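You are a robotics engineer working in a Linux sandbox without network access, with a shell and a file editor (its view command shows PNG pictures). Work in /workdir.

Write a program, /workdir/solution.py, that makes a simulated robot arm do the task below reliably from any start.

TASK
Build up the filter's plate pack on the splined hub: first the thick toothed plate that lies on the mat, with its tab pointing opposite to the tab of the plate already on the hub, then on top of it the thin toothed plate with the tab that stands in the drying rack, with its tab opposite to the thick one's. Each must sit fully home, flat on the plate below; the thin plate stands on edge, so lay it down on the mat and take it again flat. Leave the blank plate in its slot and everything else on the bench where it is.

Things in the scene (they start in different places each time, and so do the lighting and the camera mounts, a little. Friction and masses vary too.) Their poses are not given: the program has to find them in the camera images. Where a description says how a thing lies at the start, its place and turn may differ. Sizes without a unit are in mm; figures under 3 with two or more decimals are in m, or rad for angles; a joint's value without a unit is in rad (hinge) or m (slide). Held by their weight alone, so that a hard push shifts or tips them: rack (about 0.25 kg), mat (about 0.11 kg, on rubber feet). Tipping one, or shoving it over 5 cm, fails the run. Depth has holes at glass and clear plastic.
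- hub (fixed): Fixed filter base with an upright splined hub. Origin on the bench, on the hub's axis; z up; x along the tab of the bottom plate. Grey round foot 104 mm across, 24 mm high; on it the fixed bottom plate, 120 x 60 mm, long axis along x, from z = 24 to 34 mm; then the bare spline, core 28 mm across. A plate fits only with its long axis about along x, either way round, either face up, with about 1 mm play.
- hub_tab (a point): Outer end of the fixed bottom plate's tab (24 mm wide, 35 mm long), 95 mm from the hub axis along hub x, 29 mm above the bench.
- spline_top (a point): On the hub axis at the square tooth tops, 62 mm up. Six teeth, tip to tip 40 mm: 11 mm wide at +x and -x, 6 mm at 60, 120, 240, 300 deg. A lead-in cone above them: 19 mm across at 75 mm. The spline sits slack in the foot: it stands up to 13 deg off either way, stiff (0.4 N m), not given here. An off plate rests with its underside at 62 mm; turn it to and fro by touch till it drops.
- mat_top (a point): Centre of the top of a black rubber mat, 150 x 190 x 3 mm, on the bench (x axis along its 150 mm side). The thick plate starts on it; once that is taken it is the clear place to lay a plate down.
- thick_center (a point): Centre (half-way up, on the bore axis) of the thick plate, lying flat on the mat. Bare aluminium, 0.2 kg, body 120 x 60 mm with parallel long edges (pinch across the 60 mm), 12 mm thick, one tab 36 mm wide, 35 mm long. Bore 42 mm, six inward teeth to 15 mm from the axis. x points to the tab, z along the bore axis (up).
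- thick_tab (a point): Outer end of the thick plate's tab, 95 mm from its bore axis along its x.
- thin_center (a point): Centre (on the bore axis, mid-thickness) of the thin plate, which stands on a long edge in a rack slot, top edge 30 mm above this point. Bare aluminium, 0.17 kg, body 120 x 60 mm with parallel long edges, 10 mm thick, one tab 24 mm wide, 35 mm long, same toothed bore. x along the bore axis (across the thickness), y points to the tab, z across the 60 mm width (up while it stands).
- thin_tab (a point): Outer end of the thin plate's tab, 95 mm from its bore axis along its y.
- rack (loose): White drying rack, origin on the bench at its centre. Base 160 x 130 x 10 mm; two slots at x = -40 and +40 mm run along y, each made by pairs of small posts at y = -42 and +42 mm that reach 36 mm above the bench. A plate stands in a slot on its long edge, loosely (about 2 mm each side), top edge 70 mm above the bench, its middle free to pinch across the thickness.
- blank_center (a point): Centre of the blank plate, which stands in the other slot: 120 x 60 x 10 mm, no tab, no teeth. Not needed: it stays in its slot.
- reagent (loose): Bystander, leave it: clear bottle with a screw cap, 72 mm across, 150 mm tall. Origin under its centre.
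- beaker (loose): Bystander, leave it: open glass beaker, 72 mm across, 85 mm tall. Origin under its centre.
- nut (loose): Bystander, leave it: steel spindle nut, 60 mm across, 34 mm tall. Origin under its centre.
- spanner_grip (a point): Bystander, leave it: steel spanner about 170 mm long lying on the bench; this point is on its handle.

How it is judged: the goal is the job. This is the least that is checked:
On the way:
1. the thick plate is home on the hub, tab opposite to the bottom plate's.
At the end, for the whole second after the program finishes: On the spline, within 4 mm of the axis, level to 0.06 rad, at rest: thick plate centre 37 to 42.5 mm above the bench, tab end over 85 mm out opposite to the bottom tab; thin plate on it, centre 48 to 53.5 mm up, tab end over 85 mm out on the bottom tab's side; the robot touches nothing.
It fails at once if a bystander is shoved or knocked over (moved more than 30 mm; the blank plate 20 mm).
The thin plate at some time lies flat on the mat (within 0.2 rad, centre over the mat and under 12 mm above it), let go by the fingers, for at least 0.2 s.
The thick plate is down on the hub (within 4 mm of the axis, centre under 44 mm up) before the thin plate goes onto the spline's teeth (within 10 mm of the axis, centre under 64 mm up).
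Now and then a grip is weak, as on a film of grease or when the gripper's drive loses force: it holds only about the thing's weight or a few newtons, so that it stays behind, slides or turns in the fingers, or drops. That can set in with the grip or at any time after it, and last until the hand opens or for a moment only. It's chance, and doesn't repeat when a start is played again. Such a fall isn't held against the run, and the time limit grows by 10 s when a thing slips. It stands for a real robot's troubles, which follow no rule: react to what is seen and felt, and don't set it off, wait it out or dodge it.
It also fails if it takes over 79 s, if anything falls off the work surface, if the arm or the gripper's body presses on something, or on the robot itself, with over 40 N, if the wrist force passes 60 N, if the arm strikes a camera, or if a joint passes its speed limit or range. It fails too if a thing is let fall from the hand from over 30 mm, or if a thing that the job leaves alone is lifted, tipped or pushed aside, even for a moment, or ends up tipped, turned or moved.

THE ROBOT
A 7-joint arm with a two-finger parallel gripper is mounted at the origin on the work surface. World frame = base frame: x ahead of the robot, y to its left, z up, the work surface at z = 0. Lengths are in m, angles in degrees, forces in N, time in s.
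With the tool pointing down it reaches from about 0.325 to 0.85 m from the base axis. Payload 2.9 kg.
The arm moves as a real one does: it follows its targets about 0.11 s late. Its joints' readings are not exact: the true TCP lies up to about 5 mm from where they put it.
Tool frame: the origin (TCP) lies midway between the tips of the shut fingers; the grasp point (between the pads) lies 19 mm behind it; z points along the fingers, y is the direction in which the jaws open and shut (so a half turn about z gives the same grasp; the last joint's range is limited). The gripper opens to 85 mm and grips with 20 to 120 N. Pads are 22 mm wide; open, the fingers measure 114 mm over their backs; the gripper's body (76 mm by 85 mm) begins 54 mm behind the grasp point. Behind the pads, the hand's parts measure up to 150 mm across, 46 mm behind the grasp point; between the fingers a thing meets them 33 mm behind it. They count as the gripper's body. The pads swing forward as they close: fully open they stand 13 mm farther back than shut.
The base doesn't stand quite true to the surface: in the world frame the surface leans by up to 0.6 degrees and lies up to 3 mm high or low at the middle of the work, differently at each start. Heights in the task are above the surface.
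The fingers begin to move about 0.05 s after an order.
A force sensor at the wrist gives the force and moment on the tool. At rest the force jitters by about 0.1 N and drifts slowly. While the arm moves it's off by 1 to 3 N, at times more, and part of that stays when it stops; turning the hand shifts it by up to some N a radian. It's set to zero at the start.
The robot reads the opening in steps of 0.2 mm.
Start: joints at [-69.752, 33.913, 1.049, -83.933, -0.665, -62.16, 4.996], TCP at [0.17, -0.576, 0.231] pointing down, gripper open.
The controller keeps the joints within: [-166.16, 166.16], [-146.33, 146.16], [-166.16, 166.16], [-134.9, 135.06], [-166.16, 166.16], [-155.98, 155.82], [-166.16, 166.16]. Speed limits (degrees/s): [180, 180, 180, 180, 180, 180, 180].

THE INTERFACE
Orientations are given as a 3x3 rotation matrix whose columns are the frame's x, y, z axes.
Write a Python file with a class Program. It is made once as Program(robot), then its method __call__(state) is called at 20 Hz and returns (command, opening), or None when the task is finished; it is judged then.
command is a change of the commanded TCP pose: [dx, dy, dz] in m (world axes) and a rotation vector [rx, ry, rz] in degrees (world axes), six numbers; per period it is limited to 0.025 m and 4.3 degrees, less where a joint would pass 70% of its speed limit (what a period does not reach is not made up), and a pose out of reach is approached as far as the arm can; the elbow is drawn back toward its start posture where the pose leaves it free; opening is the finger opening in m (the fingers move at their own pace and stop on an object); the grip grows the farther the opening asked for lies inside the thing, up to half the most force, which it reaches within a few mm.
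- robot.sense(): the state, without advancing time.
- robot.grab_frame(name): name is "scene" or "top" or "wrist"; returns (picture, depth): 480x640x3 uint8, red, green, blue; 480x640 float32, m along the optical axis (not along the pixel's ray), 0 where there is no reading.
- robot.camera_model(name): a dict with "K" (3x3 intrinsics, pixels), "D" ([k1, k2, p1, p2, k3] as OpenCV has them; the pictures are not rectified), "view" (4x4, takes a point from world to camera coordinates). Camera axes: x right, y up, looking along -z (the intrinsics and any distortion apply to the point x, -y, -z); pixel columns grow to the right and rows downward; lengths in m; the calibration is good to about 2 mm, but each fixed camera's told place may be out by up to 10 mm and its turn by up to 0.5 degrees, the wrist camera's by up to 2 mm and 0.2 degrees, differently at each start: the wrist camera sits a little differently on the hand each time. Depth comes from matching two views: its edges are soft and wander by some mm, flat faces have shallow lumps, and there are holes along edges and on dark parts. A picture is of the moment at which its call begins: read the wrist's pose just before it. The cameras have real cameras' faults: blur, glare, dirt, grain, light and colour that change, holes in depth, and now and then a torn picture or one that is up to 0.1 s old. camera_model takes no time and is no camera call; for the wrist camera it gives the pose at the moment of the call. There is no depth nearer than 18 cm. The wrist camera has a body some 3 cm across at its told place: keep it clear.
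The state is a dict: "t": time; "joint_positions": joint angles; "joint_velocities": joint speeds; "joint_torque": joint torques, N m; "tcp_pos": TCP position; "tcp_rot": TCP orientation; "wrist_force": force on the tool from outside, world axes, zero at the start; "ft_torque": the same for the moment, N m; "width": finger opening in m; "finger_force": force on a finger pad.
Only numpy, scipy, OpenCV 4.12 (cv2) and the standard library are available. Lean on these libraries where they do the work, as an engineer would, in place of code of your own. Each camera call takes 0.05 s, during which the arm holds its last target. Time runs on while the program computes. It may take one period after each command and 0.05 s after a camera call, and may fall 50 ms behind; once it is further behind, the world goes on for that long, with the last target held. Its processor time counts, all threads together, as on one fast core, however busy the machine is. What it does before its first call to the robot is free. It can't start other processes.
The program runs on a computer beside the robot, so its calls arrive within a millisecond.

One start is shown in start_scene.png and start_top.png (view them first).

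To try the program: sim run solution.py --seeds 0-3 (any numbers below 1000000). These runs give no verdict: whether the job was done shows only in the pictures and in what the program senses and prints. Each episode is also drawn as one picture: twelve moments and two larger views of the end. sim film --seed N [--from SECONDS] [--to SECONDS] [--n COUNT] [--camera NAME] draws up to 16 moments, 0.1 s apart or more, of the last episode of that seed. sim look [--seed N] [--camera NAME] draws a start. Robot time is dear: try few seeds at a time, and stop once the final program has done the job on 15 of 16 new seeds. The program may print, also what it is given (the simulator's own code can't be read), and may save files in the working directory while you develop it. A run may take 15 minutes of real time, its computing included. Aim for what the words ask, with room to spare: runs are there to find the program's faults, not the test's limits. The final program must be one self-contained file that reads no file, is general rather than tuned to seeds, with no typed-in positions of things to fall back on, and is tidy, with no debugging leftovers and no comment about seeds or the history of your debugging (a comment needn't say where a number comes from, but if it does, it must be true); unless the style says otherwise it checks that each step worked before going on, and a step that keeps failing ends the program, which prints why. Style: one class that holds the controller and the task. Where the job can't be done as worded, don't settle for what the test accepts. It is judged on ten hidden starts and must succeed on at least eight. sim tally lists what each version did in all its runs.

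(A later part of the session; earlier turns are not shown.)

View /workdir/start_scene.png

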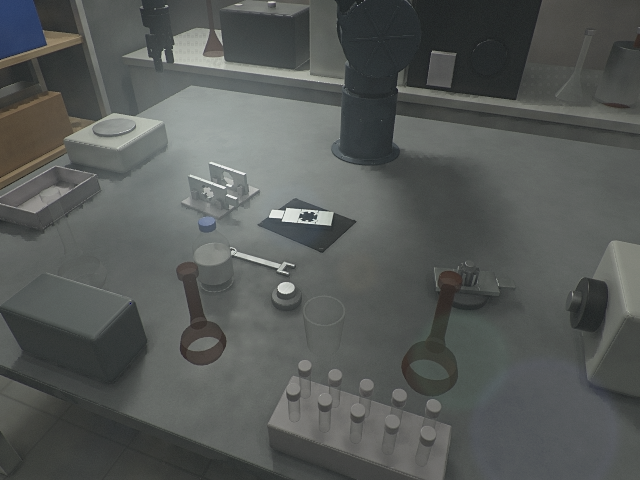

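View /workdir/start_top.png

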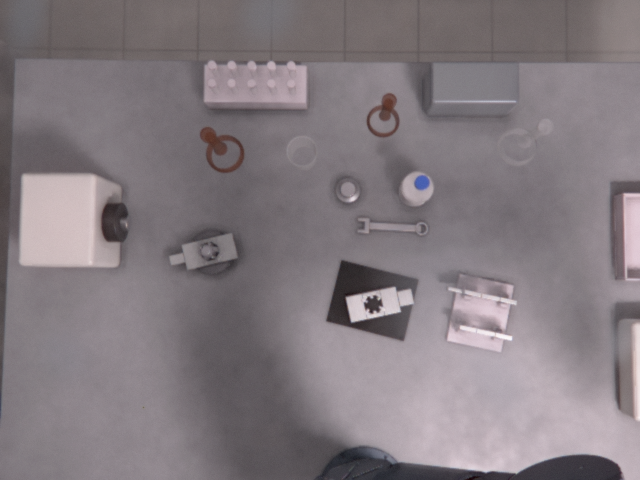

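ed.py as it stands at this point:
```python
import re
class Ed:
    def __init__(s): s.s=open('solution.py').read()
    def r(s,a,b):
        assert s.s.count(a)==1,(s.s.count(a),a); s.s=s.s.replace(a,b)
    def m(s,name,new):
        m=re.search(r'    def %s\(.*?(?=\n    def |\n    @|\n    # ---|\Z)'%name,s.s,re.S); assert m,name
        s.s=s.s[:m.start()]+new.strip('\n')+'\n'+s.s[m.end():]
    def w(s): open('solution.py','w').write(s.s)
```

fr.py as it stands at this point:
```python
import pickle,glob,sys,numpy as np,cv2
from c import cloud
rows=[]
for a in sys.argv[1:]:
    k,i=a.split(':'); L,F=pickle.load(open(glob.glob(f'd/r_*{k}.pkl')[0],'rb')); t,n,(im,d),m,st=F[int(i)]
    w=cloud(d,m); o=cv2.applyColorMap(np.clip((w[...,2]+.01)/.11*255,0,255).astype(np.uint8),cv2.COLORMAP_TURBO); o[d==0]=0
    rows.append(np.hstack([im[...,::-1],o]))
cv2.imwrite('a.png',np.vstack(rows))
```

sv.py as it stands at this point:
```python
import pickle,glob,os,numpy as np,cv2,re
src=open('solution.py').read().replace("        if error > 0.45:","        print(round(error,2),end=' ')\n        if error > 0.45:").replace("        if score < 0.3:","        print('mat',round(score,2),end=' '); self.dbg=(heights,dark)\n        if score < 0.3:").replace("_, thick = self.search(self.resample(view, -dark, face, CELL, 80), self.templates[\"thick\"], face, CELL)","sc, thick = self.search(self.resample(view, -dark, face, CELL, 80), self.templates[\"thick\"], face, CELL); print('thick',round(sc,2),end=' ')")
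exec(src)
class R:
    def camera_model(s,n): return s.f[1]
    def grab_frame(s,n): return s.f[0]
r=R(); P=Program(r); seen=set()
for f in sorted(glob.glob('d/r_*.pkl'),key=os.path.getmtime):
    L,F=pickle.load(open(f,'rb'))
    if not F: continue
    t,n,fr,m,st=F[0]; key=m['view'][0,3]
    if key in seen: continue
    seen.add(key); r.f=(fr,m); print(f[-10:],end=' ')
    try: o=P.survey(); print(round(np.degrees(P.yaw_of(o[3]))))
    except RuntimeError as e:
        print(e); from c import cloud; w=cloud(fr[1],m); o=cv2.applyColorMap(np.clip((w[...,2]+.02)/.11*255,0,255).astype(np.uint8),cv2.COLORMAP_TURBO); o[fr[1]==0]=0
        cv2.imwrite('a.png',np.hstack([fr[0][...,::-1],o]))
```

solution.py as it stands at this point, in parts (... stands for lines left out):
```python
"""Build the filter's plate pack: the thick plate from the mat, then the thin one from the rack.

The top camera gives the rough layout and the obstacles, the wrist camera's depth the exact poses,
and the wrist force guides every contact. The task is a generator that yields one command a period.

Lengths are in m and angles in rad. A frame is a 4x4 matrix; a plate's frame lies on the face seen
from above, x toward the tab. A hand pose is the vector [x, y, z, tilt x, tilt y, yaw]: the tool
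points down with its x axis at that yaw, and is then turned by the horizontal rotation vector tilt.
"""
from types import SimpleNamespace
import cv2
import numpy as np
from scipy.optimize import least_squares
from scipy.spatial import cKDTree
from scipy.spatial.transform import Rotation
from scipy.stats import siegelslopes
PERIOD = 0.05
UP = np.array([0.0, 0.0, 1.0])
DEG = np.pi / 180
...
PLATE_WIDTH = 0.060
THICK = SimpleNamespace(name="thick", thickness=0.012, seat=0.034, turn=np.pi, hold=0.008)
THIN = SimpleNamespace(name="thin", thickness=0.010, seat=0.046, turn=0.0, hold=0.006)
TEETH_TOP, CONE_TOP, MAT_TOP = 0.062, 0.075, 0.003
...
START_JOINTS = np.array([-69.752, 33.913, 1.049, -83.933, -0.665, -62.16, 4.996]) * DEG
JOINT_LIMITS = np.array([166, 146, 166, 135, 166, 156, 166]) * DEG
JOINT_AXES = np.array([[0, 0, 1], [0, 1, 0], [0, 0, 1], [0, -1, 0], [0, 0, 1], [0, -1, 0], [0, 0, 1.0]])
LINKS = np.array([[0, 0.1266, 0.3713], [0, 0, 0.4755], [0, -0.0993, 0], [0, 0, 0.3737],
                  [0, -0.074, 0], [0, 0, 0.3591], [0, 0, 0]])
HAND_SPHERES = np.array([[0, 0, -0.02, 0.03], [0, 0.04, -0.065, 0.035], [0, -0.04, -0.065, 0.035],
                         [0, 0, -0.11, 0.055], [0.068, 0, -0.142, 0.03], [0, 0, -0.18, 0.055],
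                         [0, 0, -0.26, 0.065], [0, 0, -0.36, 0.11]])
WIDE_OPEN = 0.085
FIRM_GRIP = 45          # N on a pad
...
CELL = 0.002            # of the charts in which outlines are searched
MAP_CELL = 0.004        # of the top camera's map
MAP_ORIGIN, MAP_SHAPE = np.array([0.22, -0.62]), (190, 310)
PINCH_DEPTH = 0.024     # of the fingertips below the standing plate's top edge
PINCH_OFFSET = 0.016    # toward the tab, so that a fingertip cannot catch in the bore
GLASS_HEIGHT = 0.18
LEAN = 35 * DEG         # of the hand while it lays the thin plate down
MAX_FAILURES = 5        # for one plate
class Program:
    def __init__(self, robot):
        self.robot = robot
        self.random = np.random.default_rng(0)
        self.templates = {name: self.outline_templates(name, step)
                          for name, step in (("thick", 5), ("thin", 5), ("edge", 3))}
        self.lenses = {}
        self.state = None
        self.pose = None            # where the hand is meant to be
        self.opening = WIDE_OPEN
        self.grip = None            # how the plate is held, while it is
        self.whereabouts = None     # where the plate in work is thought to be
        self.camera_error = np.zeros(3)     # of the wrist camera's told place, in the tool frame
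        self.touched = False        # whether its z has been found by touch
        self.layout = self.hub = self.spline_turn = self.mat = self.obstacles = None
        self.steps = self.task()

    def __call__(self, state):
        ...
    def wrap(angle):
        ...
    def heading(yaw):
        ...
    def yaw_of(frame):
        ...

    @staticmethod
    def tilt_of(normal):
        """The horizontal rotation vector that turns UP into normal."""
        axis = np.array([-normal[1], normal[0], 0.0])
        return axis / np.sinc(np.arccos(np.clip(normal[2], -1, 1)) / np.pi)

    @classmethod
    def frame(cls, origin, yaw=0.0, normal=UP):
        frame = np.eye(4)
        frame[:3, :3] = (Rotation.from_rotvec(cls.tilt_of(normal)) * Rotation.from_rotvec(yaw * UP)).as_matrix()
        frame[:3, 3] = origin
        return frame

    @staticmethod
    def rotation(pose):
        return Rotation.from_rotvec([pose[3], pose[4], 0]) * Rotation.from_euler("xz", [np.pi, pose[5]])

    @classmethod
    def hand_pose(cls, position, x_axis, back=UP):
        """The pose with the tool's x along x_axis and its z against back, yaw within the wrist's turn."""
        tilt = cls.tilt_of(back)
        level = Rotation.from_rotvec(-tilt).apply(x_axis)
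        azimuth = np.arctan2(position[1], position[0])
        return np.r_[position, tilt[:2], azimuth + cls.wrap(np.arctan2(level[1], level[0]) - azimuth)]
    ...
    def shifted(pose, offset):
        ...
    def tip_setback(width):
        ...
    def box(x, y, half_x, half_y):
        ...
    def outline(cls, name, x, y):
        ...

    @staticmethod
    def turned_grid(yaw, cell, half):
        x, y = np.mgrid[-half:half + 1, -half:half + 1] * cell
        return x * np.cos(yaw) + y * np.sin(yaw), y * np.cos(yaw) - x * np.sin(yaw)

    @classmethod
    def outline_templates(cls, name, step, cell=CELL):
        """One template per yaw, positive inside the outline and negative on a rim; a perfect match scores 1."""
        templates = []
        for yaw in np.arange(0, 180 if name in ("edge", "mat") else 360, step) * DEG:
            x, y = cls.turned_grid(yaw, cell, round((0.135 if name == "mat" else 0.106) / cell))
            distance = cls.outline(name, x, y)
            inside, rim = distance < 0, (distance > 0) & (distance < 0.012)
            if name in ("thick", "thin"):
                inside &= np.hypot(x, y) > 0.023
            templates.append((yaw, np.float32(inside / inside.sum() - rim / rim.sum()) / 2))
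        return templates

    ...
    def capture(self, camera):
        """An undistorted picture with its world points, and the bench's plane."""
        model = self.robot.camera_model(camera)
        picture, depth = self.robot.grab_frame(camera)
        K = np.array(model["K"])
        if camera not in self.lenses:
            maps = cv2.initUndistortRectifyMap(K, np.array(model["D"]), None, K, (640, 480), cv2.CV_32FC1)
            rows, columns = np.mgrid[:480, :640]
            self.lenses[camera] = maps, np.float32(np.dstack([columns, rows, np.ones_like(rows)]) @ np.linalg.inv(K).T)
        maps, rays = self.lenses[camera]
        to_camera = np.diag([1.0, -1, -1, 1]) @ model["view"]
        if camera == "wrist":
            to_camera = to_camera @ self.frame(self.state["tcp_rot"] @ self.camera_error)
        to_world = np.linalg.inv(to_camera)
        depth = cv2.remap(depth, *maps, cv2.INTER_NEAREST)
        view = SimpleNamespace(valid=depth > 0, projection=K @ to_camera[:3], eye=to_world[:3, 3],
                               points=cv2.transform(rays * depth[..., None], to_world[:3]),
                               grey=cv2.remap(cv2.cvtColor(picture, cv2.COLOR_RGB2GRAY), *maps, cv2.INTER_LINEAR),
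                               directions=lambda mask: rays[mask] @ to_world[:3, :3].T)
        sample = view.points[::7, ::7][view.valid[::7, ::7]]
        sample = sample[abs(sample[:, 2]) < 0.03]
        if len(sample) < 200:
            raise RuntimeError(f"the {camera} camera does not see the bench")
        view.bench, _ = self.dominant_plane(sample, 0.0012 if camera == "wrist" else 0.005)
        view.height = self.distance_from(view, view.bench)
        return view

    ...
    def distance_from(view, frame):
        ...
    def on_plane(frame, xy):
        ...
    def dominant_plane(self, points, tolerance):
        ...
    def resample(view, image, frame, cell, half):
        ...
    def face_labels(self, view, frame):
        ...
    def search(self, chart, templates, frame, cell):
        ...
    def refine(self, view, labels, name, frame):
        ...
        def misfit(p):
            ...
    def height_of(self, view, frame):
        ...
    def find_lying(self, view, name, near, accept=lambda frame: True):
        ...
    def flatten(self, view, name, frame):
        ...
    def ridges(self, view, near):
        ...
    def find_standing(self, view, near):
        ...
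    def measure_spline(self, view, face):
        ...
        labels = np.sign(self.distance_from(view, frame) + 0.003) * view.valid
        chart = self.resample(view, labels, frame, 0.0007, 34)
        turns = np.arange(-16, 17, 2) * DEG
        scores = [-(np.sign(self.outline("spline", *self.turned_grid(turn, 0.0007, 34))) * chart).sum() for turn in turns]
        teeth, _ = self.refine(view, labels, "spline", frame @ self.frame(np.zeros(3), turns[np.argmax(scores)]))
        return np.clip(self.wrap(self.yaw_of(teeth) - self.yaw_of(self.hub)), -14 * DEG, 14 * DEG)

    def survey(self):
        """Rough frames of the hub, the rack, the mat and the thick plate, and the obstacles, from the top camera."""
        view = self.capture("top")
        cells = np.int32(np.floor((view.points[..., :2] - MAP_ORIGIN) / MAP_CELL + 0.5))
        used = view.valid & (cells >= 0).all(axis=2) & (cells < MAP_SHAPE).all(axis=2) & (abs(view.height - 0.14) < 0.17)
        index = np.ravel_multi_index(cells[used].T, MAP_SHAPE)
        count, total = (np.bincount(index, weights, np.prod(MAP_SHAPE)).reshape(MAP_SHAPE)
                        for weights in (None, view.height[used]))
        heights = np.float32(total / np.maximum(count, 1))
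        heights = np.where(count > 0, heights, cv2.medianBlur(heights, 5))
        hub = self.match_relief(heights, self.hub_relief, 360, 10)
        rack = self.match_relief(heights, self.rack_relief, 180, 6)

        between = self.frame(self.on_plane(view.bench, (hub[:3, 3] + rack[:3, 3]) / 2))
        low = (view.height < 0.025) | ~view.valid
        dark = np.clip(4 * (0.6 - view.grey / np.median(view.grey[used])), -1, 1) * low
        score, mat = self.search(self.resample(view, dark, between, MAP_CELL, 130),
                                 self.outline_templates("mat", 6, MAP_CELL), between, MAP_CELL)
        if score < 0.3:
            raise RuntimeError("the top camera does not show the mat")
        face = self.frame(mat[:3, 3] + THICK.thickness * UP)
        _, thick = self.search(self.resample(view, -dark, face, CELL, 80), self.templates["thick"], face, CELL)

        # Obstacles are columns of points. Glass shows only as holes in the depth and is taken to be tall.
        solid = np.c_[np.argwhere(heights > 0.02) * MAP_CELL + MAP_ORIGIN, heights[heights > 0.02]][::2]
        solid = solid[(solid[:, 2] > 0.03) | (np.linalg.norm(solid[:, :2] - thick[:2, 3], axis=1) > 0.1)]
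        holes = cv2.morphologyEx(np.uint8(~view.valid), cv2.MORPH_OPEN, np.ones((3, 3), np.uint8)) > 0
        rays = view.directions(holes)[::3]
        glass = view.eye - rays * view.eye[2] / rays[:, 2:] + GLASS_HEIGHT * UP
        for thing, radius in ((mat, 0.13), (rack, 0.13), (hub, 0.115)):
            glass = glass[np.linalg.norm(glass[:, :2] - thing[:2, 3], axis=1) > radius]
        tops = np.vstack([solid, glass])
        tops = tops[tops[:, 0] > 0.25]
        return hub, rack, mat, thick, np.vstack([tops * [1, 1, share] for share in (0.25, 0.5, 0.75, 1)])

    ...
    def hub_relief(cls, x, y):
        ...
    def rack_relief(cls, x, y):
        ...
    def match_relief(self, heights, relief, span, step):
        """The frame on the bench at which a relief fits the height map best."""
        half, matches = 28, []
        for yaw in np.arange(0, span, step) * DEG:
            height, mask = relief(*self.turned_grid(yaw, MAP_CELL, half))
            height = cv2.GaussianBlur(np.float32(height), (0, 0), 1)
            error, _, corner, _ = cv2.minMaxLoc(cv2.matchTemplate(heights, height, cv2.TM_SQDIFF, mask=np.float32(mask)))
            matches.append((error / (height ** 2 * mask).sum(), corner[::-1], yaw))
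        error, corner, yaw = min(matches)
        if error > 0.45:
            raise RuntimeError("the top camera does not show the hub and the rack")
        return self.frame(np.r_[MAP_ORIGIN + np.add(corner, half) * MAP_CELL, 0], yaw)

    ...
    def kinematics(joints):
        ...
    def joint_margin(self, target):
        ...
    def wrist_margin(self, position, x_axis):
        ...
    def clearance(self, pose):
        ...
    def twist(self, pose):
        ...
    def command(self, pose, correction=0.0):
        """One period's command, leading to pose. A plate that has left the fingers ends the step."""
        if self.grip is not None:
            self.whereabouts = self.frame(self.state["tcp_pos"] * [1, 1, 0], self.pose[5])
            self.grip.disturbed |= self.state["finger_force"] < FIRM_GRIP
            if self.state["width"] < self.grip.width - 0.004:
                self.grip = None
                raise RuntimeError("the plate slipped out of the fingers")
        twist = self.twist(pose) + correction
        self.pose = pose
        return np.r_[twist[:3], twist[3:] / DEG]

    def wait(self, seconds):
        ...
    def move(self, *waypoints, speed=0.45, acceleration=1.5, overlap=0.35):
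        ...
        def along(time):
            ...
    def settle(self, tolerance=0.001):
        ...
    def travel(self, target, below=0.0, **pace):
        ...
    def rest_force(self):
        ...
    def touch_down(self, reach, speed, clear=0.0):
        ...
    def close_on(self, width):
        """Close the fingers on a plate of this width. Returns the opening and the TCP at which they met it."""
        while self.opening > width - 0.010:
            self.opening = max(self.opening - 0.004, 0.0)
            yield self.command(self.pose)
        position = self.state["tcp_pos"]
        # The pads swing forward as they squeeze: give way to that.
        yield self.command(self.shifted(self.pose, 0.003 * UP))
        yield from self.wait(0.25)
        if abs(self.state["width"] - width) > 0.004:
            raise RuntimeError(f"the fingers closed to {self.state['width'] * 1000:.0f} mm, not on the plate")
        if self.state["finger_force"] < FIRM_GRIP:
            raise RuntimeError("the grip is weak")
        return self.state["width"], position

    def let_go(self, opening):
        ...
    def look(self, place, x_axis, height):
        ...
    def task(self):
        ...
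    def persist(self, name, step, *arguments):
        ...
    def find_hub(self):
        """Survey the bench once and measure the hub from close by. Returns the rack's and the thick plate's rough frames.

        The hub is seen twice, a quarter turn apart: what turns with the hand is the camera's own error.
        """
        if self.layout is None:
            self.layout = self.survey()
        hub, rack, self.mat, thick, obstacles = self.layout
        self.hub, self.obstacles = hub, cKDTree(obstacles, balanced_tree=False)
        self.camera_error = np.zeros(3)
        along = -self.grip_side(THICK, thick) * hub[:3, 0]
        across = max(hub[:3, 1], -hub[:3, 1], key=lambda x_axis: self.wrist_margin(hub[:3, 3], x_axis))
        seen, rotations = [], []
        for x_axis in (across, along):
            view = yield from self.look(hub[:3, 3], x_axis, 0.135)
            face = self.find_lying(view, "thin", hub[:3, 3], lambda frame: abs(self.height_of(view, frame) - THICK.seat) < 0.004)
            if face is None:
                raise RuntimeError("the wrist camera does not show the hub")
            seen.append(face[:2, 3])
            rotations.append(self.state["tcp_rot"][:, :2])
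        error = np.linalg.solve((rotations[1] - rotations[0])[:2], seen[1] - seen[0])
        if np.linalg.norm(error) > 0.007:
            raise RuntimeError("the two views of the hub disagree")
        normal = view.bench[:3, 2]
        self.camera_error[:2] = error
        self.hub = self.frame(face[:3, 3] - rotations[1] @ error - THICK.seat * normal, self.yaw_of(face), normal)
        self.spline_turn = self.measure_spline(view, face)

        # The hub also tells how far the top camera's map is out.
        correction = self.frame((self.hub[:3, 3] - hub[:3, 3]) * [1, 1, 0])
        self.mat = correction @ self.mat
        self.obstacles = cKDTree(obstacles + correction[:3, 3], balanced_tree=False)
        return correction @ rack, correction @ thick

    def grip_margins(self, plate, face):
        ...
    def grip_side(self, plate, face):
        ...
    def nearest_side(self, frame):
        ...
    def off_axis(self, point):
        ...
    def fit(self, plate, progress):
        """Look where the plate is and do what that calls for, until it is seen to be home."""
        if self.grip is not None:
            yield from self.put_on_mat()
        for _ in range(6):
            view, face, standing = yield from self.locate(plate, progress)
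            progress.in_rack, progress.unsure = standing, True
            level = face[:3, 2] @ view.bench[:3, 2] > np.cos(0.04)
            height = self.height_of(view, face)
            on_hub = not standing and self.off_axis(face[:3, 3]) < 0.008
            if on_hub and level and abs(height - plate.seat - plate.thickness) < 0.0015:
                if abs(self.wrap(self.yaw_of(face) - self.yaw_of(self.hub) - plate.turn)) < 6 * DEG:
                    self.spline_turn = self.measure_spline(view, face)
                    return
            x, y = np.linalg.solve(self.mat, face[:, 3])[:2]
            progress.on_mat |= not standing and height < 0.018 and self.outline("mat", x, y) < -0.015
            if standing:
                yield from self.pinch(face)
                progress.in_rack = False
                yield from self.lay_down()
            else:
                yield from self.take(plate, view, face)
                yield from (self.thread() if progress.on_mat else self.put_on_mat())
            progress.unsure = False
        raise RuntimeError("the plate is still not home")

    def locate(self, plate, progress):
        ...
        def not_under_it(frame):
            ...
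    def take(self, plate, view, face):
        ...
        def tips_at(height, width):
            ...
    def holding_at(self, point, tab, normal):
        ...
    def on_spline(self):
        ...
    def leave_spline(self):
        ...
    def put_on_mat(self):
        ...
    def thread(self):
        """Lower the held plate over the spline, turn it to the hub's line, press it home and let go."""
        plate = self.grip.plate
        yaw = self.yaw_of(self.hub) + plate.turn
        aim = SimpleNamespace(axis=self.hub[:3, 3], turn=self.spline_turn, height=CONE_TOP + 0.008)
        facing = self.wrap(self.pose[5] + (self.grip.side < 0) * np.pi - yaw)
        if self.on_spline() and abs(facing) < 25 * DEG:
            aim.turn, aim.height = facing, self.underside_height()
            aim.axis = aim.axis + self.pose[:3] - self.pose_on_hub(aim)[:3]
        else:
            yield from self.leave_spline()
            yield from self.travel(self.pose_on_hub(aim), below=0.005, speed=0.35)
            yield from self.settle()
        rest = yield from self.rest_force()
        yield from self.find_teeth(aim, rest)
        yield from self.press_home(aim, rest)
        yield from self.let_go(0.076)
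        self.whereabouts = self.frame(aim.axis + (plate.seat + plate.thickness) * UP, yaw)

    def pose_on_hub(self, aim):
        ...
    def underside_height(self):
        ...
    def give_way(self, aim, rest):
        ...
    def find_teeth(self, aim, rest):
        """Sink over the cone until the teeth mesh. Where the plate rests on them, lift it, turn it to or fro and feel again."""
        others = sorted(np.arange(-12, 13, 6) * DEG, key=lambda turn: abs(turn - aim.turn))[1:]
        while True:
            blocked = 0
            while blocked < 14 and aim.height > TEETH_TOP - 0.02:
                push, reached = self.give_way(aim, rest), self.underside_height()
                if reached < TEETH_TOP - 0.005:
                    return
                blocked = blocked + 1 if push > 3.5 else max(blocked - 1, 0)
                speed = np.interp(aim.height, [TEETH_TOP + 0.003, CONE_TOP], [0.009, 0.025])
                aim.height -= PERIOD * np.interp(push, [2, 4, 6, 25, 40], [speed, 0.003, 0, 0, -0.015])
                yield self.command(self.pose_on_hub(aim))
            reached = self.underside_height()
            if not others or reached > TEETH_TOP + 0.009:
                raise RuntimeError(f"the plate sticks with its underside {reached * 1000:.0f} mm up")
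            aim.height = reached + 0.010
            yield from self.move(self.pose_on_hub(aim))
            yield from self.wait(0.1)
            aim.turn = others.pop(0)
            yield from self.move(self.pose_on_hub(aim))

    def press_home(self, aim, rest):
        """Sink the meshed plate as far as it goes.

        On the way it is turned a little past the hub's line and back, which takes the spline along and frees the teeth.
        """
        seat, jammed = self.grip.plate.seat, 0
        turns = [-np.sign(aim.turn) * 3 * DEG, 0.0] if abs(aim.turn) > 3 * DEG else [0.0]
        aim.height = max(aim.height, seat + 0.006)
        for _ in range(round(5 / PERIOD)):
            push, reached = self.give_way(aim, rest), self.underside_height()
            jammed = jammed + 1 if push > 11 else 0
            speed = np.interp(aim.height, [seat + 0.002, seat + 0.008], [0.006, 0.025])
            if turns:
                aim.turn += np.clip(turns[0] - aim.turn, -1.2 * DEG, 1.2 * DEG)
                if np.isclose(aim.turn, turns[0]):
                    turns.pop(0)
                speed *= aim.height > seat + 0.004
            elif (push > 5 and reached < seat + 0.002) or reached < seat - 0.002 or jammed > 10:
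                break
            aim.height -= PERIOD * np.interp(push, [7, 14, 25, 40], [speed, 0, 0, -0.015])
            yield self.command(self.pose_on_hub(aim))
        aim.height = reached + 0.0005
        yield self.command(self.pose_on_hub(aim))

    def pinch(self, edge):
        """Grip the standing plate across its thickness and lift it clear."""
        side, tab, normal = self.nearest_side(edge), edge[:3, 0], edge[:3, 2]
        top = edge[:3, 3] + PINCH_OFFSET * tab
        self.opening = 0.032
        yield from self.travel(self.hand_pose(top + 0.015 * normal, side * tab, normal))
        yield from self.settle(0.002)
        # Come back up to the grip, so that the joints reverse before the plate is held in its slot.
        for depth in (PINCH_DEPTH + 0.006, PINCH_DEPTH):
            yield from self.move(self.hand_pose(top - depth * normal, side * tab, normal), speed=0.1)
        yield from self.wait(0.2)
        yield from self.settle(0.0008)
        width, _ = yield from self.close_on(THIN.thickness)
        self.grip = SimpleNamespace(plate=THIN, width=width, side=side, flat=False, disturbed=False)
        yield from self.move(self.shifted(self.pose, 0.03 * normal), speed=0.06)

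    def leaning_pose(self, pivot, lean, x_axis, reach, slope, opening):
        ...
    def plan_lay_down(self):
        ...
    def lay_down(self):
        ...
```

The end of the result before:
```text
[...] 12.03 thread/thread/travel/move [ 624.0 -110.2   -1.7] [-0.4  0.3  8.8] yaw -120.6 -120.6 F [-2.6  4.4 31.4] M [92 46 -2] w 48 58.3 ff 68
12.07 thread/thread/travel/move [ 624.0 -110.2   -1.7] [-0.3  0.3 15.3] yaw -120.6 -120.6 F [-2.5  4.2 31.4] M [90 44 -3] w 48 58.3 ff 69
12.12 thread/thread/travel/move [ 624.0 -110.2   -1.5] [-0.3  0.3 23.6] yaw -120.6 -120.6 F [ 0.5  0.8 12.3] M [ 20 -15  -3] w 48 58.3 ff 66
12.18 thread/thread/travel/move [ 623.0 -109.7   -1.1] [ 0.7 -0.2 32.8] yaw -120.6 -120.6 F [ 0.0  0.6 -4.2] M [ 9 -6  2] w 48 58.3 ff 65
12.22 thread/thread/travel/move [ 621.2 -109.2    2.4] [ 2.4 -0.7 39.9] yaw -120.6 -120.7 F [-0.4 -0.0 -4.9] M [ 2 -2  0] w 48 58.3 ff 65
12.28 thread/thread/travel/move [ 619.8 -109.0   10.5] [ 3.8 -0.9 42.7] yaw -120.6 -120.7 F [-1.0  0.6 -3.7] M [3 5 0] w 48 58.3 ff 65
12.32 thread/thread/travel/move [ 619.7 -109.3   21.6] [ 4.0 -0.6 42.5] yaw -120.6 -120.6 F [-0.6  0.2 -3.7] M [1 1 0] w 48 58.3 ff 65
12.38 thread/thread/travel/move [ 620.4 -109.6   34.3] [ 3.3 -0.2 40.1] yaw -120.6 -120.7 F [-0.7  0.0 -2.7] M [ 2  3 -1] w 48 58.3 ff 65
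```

```bash
cd /workdir; python3 - <<'E'
from ed import Ed
e=Ed()
# seating
e.m('press_home','''
    def press_home(self, aim, rest):
        """Sink the meshed plate as far as it goes.

        On the way it is turned a little past the hub's line and back, which takes the spline along and frees the teeth.
        """
        seat, jammed = self.grip.plate.seat, 0
        turns = [-np.sign(aim.turn) * 3 * DEG, 0.0] if abs(aim.turn) > 3 * DEG else [0.0]
        aim.height = max(aim.height, seat + 0.006)
        for _ in range(round(6 / PERIOD)):
            push, reached = self.give_way(aim, rest), self.underside_height()
            jammed = jammed + 1 if push > 11 else 0
            if jammed > 8 or (jammed > 1 and push > 18):
                break
            expected = seat + (0.009 if self.grip.disturbed else 0.0)   # a plate that has slid arrives early
            speed = np.interp(aim.height, [expected + 0.002, expected + 0.008], [0.006, 0.025])
            if turns:
                aim.turn += np.clip(turns[0] - aim.turn, -1.2 * DEG, 1.2 * DEG)
                if np.isclose(aim.turn, turns[0]):
                    turns.pop(0)
                speed *= aim.height > expected + 0.004
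            elif reached < seat - 0.002 or (push > 5 and reached < expected + 0.002):
                break
            aim.height -= PERIOD * np.interp(push, [7, 14], [speed, 0])
            yield self.command(self.pose_on_hub(aim))
        aim.height = reached + 0.0005
        yield self.command(self.pose_on_hub(aim))
''')
e.r("speed = np.interp(aim.height, [TEETH_TOP + 0.003, CONE_TOP], [0.009, 0.025])","speed = 0.009 if self.grip.disturbed else np.interp(aim.height, [TEETH_TOP + 0.003, CONE_TOP], [0.009, 0.025])")
e.r('''        self.grip = None
        while self.opening < opening:''','''        self.grip = None
        self.opening = max(self.opening, self.state["width"] - 0.003)
        while self.opening < opening:''')
e.r("self.shifted(self.pose, 0.003 * UP))","self.shifted(self.pose, 0.006 * UP))")
e.r('''            aim.turn, aim.height = facing, self.underside_height()
''','''            aim.turn, aim.height = facing, (self.pose[:3] - aim.axis) @ self.hub[:3, 2] - self.grip.above
''')
e.r("0.03 * normal), speed=0.06)","0.027 * normal), speed=0.06)")
# survey
a=e.s.index("        between = self.frame("); b=e.s.index("    @classmethod\n    def hub_relief")
e.s=e.s[:a].rstrip('\n')+'''
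        thick = self.match_relief(heights, self.plate_relief, 360, 10) @ self.frame((MAT_TOP + THICK.thickness) * UP)

        # Obstacles are columns of points. Glass shows only as holes in the depth and is taken to be tall.
        solid = np.c_[np.argwhere(heights > 0.02) * MAP_CELL + MAP_ORIGIN, heights[heights > 0.02]][::2]
        holes = cv2.morphologyEx(np.uint8(~view.valid), cv2.MORPH_OPEN, np.ones((3, 3), np.uint8)) > 0
        rays = view.directions(holes)[::3]
        glass = view.eye - rays * view.eye[2] / rays[:, 2:] + GLASS_HEIGHT * UP
        for thing, radius in ((thick, 0.11), (rack, 0.13), (hub, 0.115)):
            glass = glass[np.linalg.norm(glass[:, :2] - thing[:2, 3], axis=1) > radius]
        tops = np.vstack([solid, glass])
        tops = tops[tops[:, 0] > 0.25]
        return hub, rack, thick, np.vstack([tops * [1, 1, share] for share in (0.25, 0.5, 0.75, 1)])

    @classmethod
    def plate_relief(cls, x, y):
        """The thick plate on the mat."""
        distance = cls.outline("thick", x, y)
        return MAT_TOP + THICK.thickness * ((distance < 0) & (np.hypot(x, y) > 0.018)), distance < 0.02

'''+e.s[b:]
e.r("Rough frames of the hub, the rack, the mat and the thick plate,","Rough frames of the hub, the rack and the thick plate,")
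e.r("does not show the hub and the rack","does not show the hub, the rack and the thick plate")
e.r('''    def survey(self):''','''    def measure_mat(self, view, face):
        """Find the mat under a plate's face by its step above the bench, and clear it of obstacles."""
        top = self.frame(self.on_plane(view.bench, face[:3, 3]) + MAT_TOP * UP)
        labels = np.sign(view.height - MAT_TOP / 2) * (view.valid & (view.height < 0.02))
        score, mat = self.search(self.resample(view, labels, top, MAP_CELL, 52), self.templates["mat"], top, MAP_CELL)
        if score < 0.4:
            raise RuntimeError("the wrist camera does not show the mat")
        self.mat = mat
        x, y = ((self.obstacles.data - mat[:3, 3]) @ mat[:3, :2]).T
        self.obstacles = cKDTree(self.obstacles.data[self.outline("mat", x, y) > 0.008], balanced_tree=False)

    def survey(self):''')
e.r('''        self.templates = {name: self.outline_templates(name, step)
                          for name, step in (("thick", 5), ("thin", 5), ("edge", 3))}''','''        self.templates = {name: self.outline_templates(name, step, cell) for name, step, cell in
                          (("thick", 5, CELL), ("thin", 5, CELL), ("edge", 3, CELL), ("mat", 4, MAP_CELL))}''')
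e.r("def outline_templates(cls, name, step, cell=CELL)","def outline_templates(cls, name, step, cell)")
e.r("hub, rack, self.mat, thick, obstacles = self.layout","hub, rack, thick, obstacles = self.layout")
e.r("        self.mat = correction @ self.mat\n","")
e.r('''            progress.in_rack, progress.unsure = standing, True
''','''            progress.in_rack, progress.unsure = standing, True
            if self.mat is None:
                self.measure_mat(view, face)
''')
e.r("        picture, depth = self.robot","        _, depth = self.robot")
e.r('''                               grey=cv2.remap(cv2.cvtColor(picture, cv2.COLOR_RGB2GRAY), *maps, cv2.INTER_LINEAR),
''','')
e.r("An undistorted picture with its world points, and the bench's plane.","An undistorted depth picture as world points, with the bench's plane and the heights above it.")
e.r("The top camera gives the rough layout and the obstacles, the wrist camera's depth the exact poses,","The top camera's depth gives the rough layout and the obstacles, the wrist camera's the exact poses,")
e.w()
E
cat > sv.py <<'E'
import pickle,glob,os,numpy as np,cv2,re,time
src=open('solution.py').read().replace("        if error > 0.45:","        print(round(error,2),end=' ')\n        if error > 0.45:").replace("        if score < 0.4:","        print('mat',round(score,2),end=' ')\n        if score < 0.4:")
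exec(src)
class R:
    def camera_model(s,n): return s.f[1]
    def grab_frame(s,n): return s.f[0]
r=R(); P=Program(r); seen=set(); T=[]
d=lambda f: np.r_[f[:2,3]*1000,np.degrees(P.yaw_of(f))].round().astype(int)
for f in sorted(glob.glob('d/r_*.pkl'),key=os.path.getmtime)[::-1]:
    L,F=pickle.load(open(f,'rb'))
    if not F: continue
    t,n,fr,m,st=F[0]; key=m['view'][0,3]
    if key in seen: continue
    seen.add(key); r.f=(fr,m); print(f[-10:],end=' ')
    o=P.survey(); P.obstacles=cKDTree(o[3]); print(d(o[2]),end=' ')
    for t,n,fr,m,st in F[2:4]:
        if n=='wrist' and st['tcp_pos'][2]<.125:
            r.f=(fr,m); P.state=st; v=P.capture(n); fa=P.find_lying(v,'thick',st['tcp_pos']); P.measure_mat(v,fa); print(d(fa),d(P.mat),end=' ')
            im=fr[0][...,::-1].copy(); c=(v.projection@P.mat@np.array([[.075,.095,0,1],[-.075,.095,0,1],[-.075,-.095,0,1],[.075,-.095,0,1]]).T); cv2.polylines(im,[np.int32((c[:2]/c[2]).T)],True,(0,0,255),2); T.append(cv2.resize(im,(240,180))); break
    print()
T=T[:40]; cv2.imwrite('a.png',np.vstack([np.hstack(T[i:i+8]) for i in range(0,len(T)//8*8,8)]))
E
python3 sv.py
```

View /workdir/a.png

```text
938743.pkl 0.04 0.1 0.09 [440   8 -40] mat 0.82 [447  -1 -42] [451 -13   8] 
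972013.pkl 0.03 0.1 0.12 [ 452 -112 -130] mat 0.83 [ 446 -121 -132] [ 442 -129  168] 
026159.pkl 0.04 0.12 0.08 [ 464   60 -100] mat 0.78 [474  63 -99] [490  75  16] 
152633.pkl 0.05 0.15 0.1 [ 452  -56 -120] 
912017.pkl 0.03 0.19 0.09 [ 488  -28 -120] mat 0.84 [ 482  -29 -117] [494 -49 172] 
843757.pkl 0.03 0.13 0.11 [544  84 110] mat 0.79 [548  84 113] [520  88  20] 
912585.pkl 0.03 0.12 0.09 [ 628 -100 -120] mat 0.8 [ 631 -102 -121] [635 -94  12] 
564646.pkl 0.04 0.13 0.08 [476  12 -60] mat 0.78 [477  19 -61] [485  -5 172] 
024632.pkl 0.02 0.15 0.12 [464  60 -50] mat 0.79 [466  55 -50] [470  67  12] 
750908.pkl 0.04 0.15 0.1 [ 456   88 -100] mat 0.79 [458  68 -98] [442  60   0] 
091699.pkl 0.04 0.1 0.13 [480   4 -80] mat 0.78 [486   7 -79] [490  -1   0] 
213585.pkl 0.04 0.18 0.11 [ 512   -4 -100] mat 0.82 [ 498   -9 -103] [510 -13   8] 
624584.pkl 0.03 0.1 0.1 [ 612    8 -120] mat 0.35 
Traceback (most recent call last):
  File "/workdir/sv.py", line 18, in <module>
    r.f=(fr,m); P.state=st; v=P.capture(n); fa=P.find_lying(v,'thick',st['tcp_pos']); P.measure_mat(v,fa); print(d(fa),d(P.mat),end=' ')
                                                                                      ~~~~~~~~~~~~~^^^^^^
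  File "<string>", line 333, in measure_mat
RuntimeError: the wrist camera does not show the mat
```

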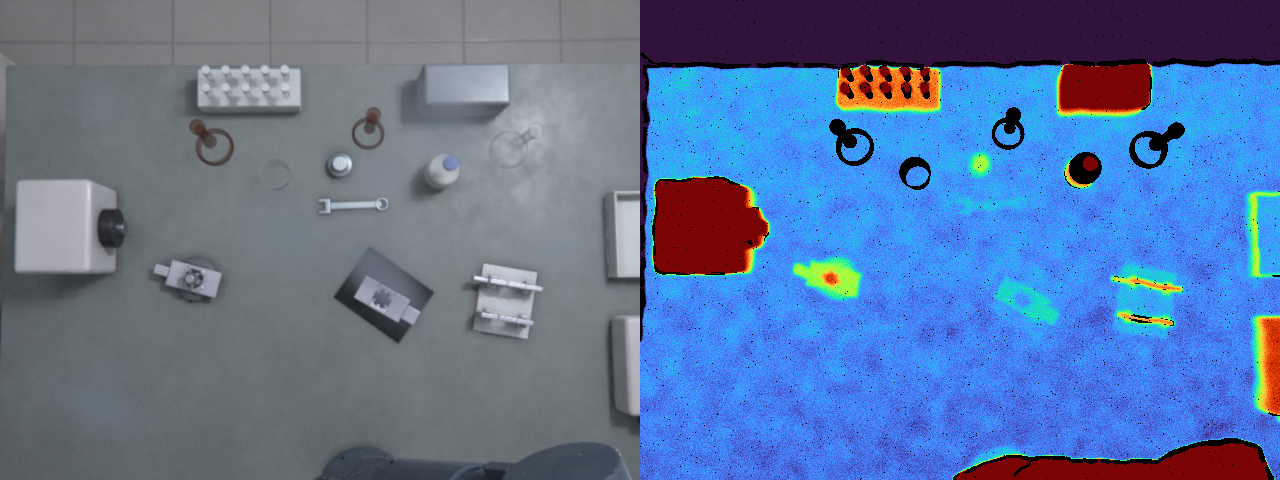

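```bash
cd /workdir; cat > t5.py <<'E'
exec(open('t2.py').read().split('for f in sorted')[0])
n=0;bad=[]
for f in sorted(glob.glob('d/r_*.pkl'),key=os.path.getmtime)[-45:]:
    L,F=pickle.load(open(f,'rb'))
    for i,(t,nm,fr,m,st) in enumerate(F):
        if nm!='wrist': continue
        r.f=(fr,m); P.state=st; N=np.array([P.capture(nm).bench[:3,2] for _ in range(4)]); n+=1
        sp=np.degrees(np.ptp(N[:,:2],axis=0).max())
        if sp>.1: print(f[-10:],i,round(sp,2),round(st['tcp_pos'][2],2))
print(n)
E
python3 t5.py; python3 fr.py 624584:3
```

View /workdir/a.png

```text
205094.pkl 3 0.89 0.1
747378.pkl 7 0.85 0.11
090693.pkl 6 0.85 0.11
493636.pkl 7 0.69 0.11
451956.pkl 3 0.74 0.1
356
```

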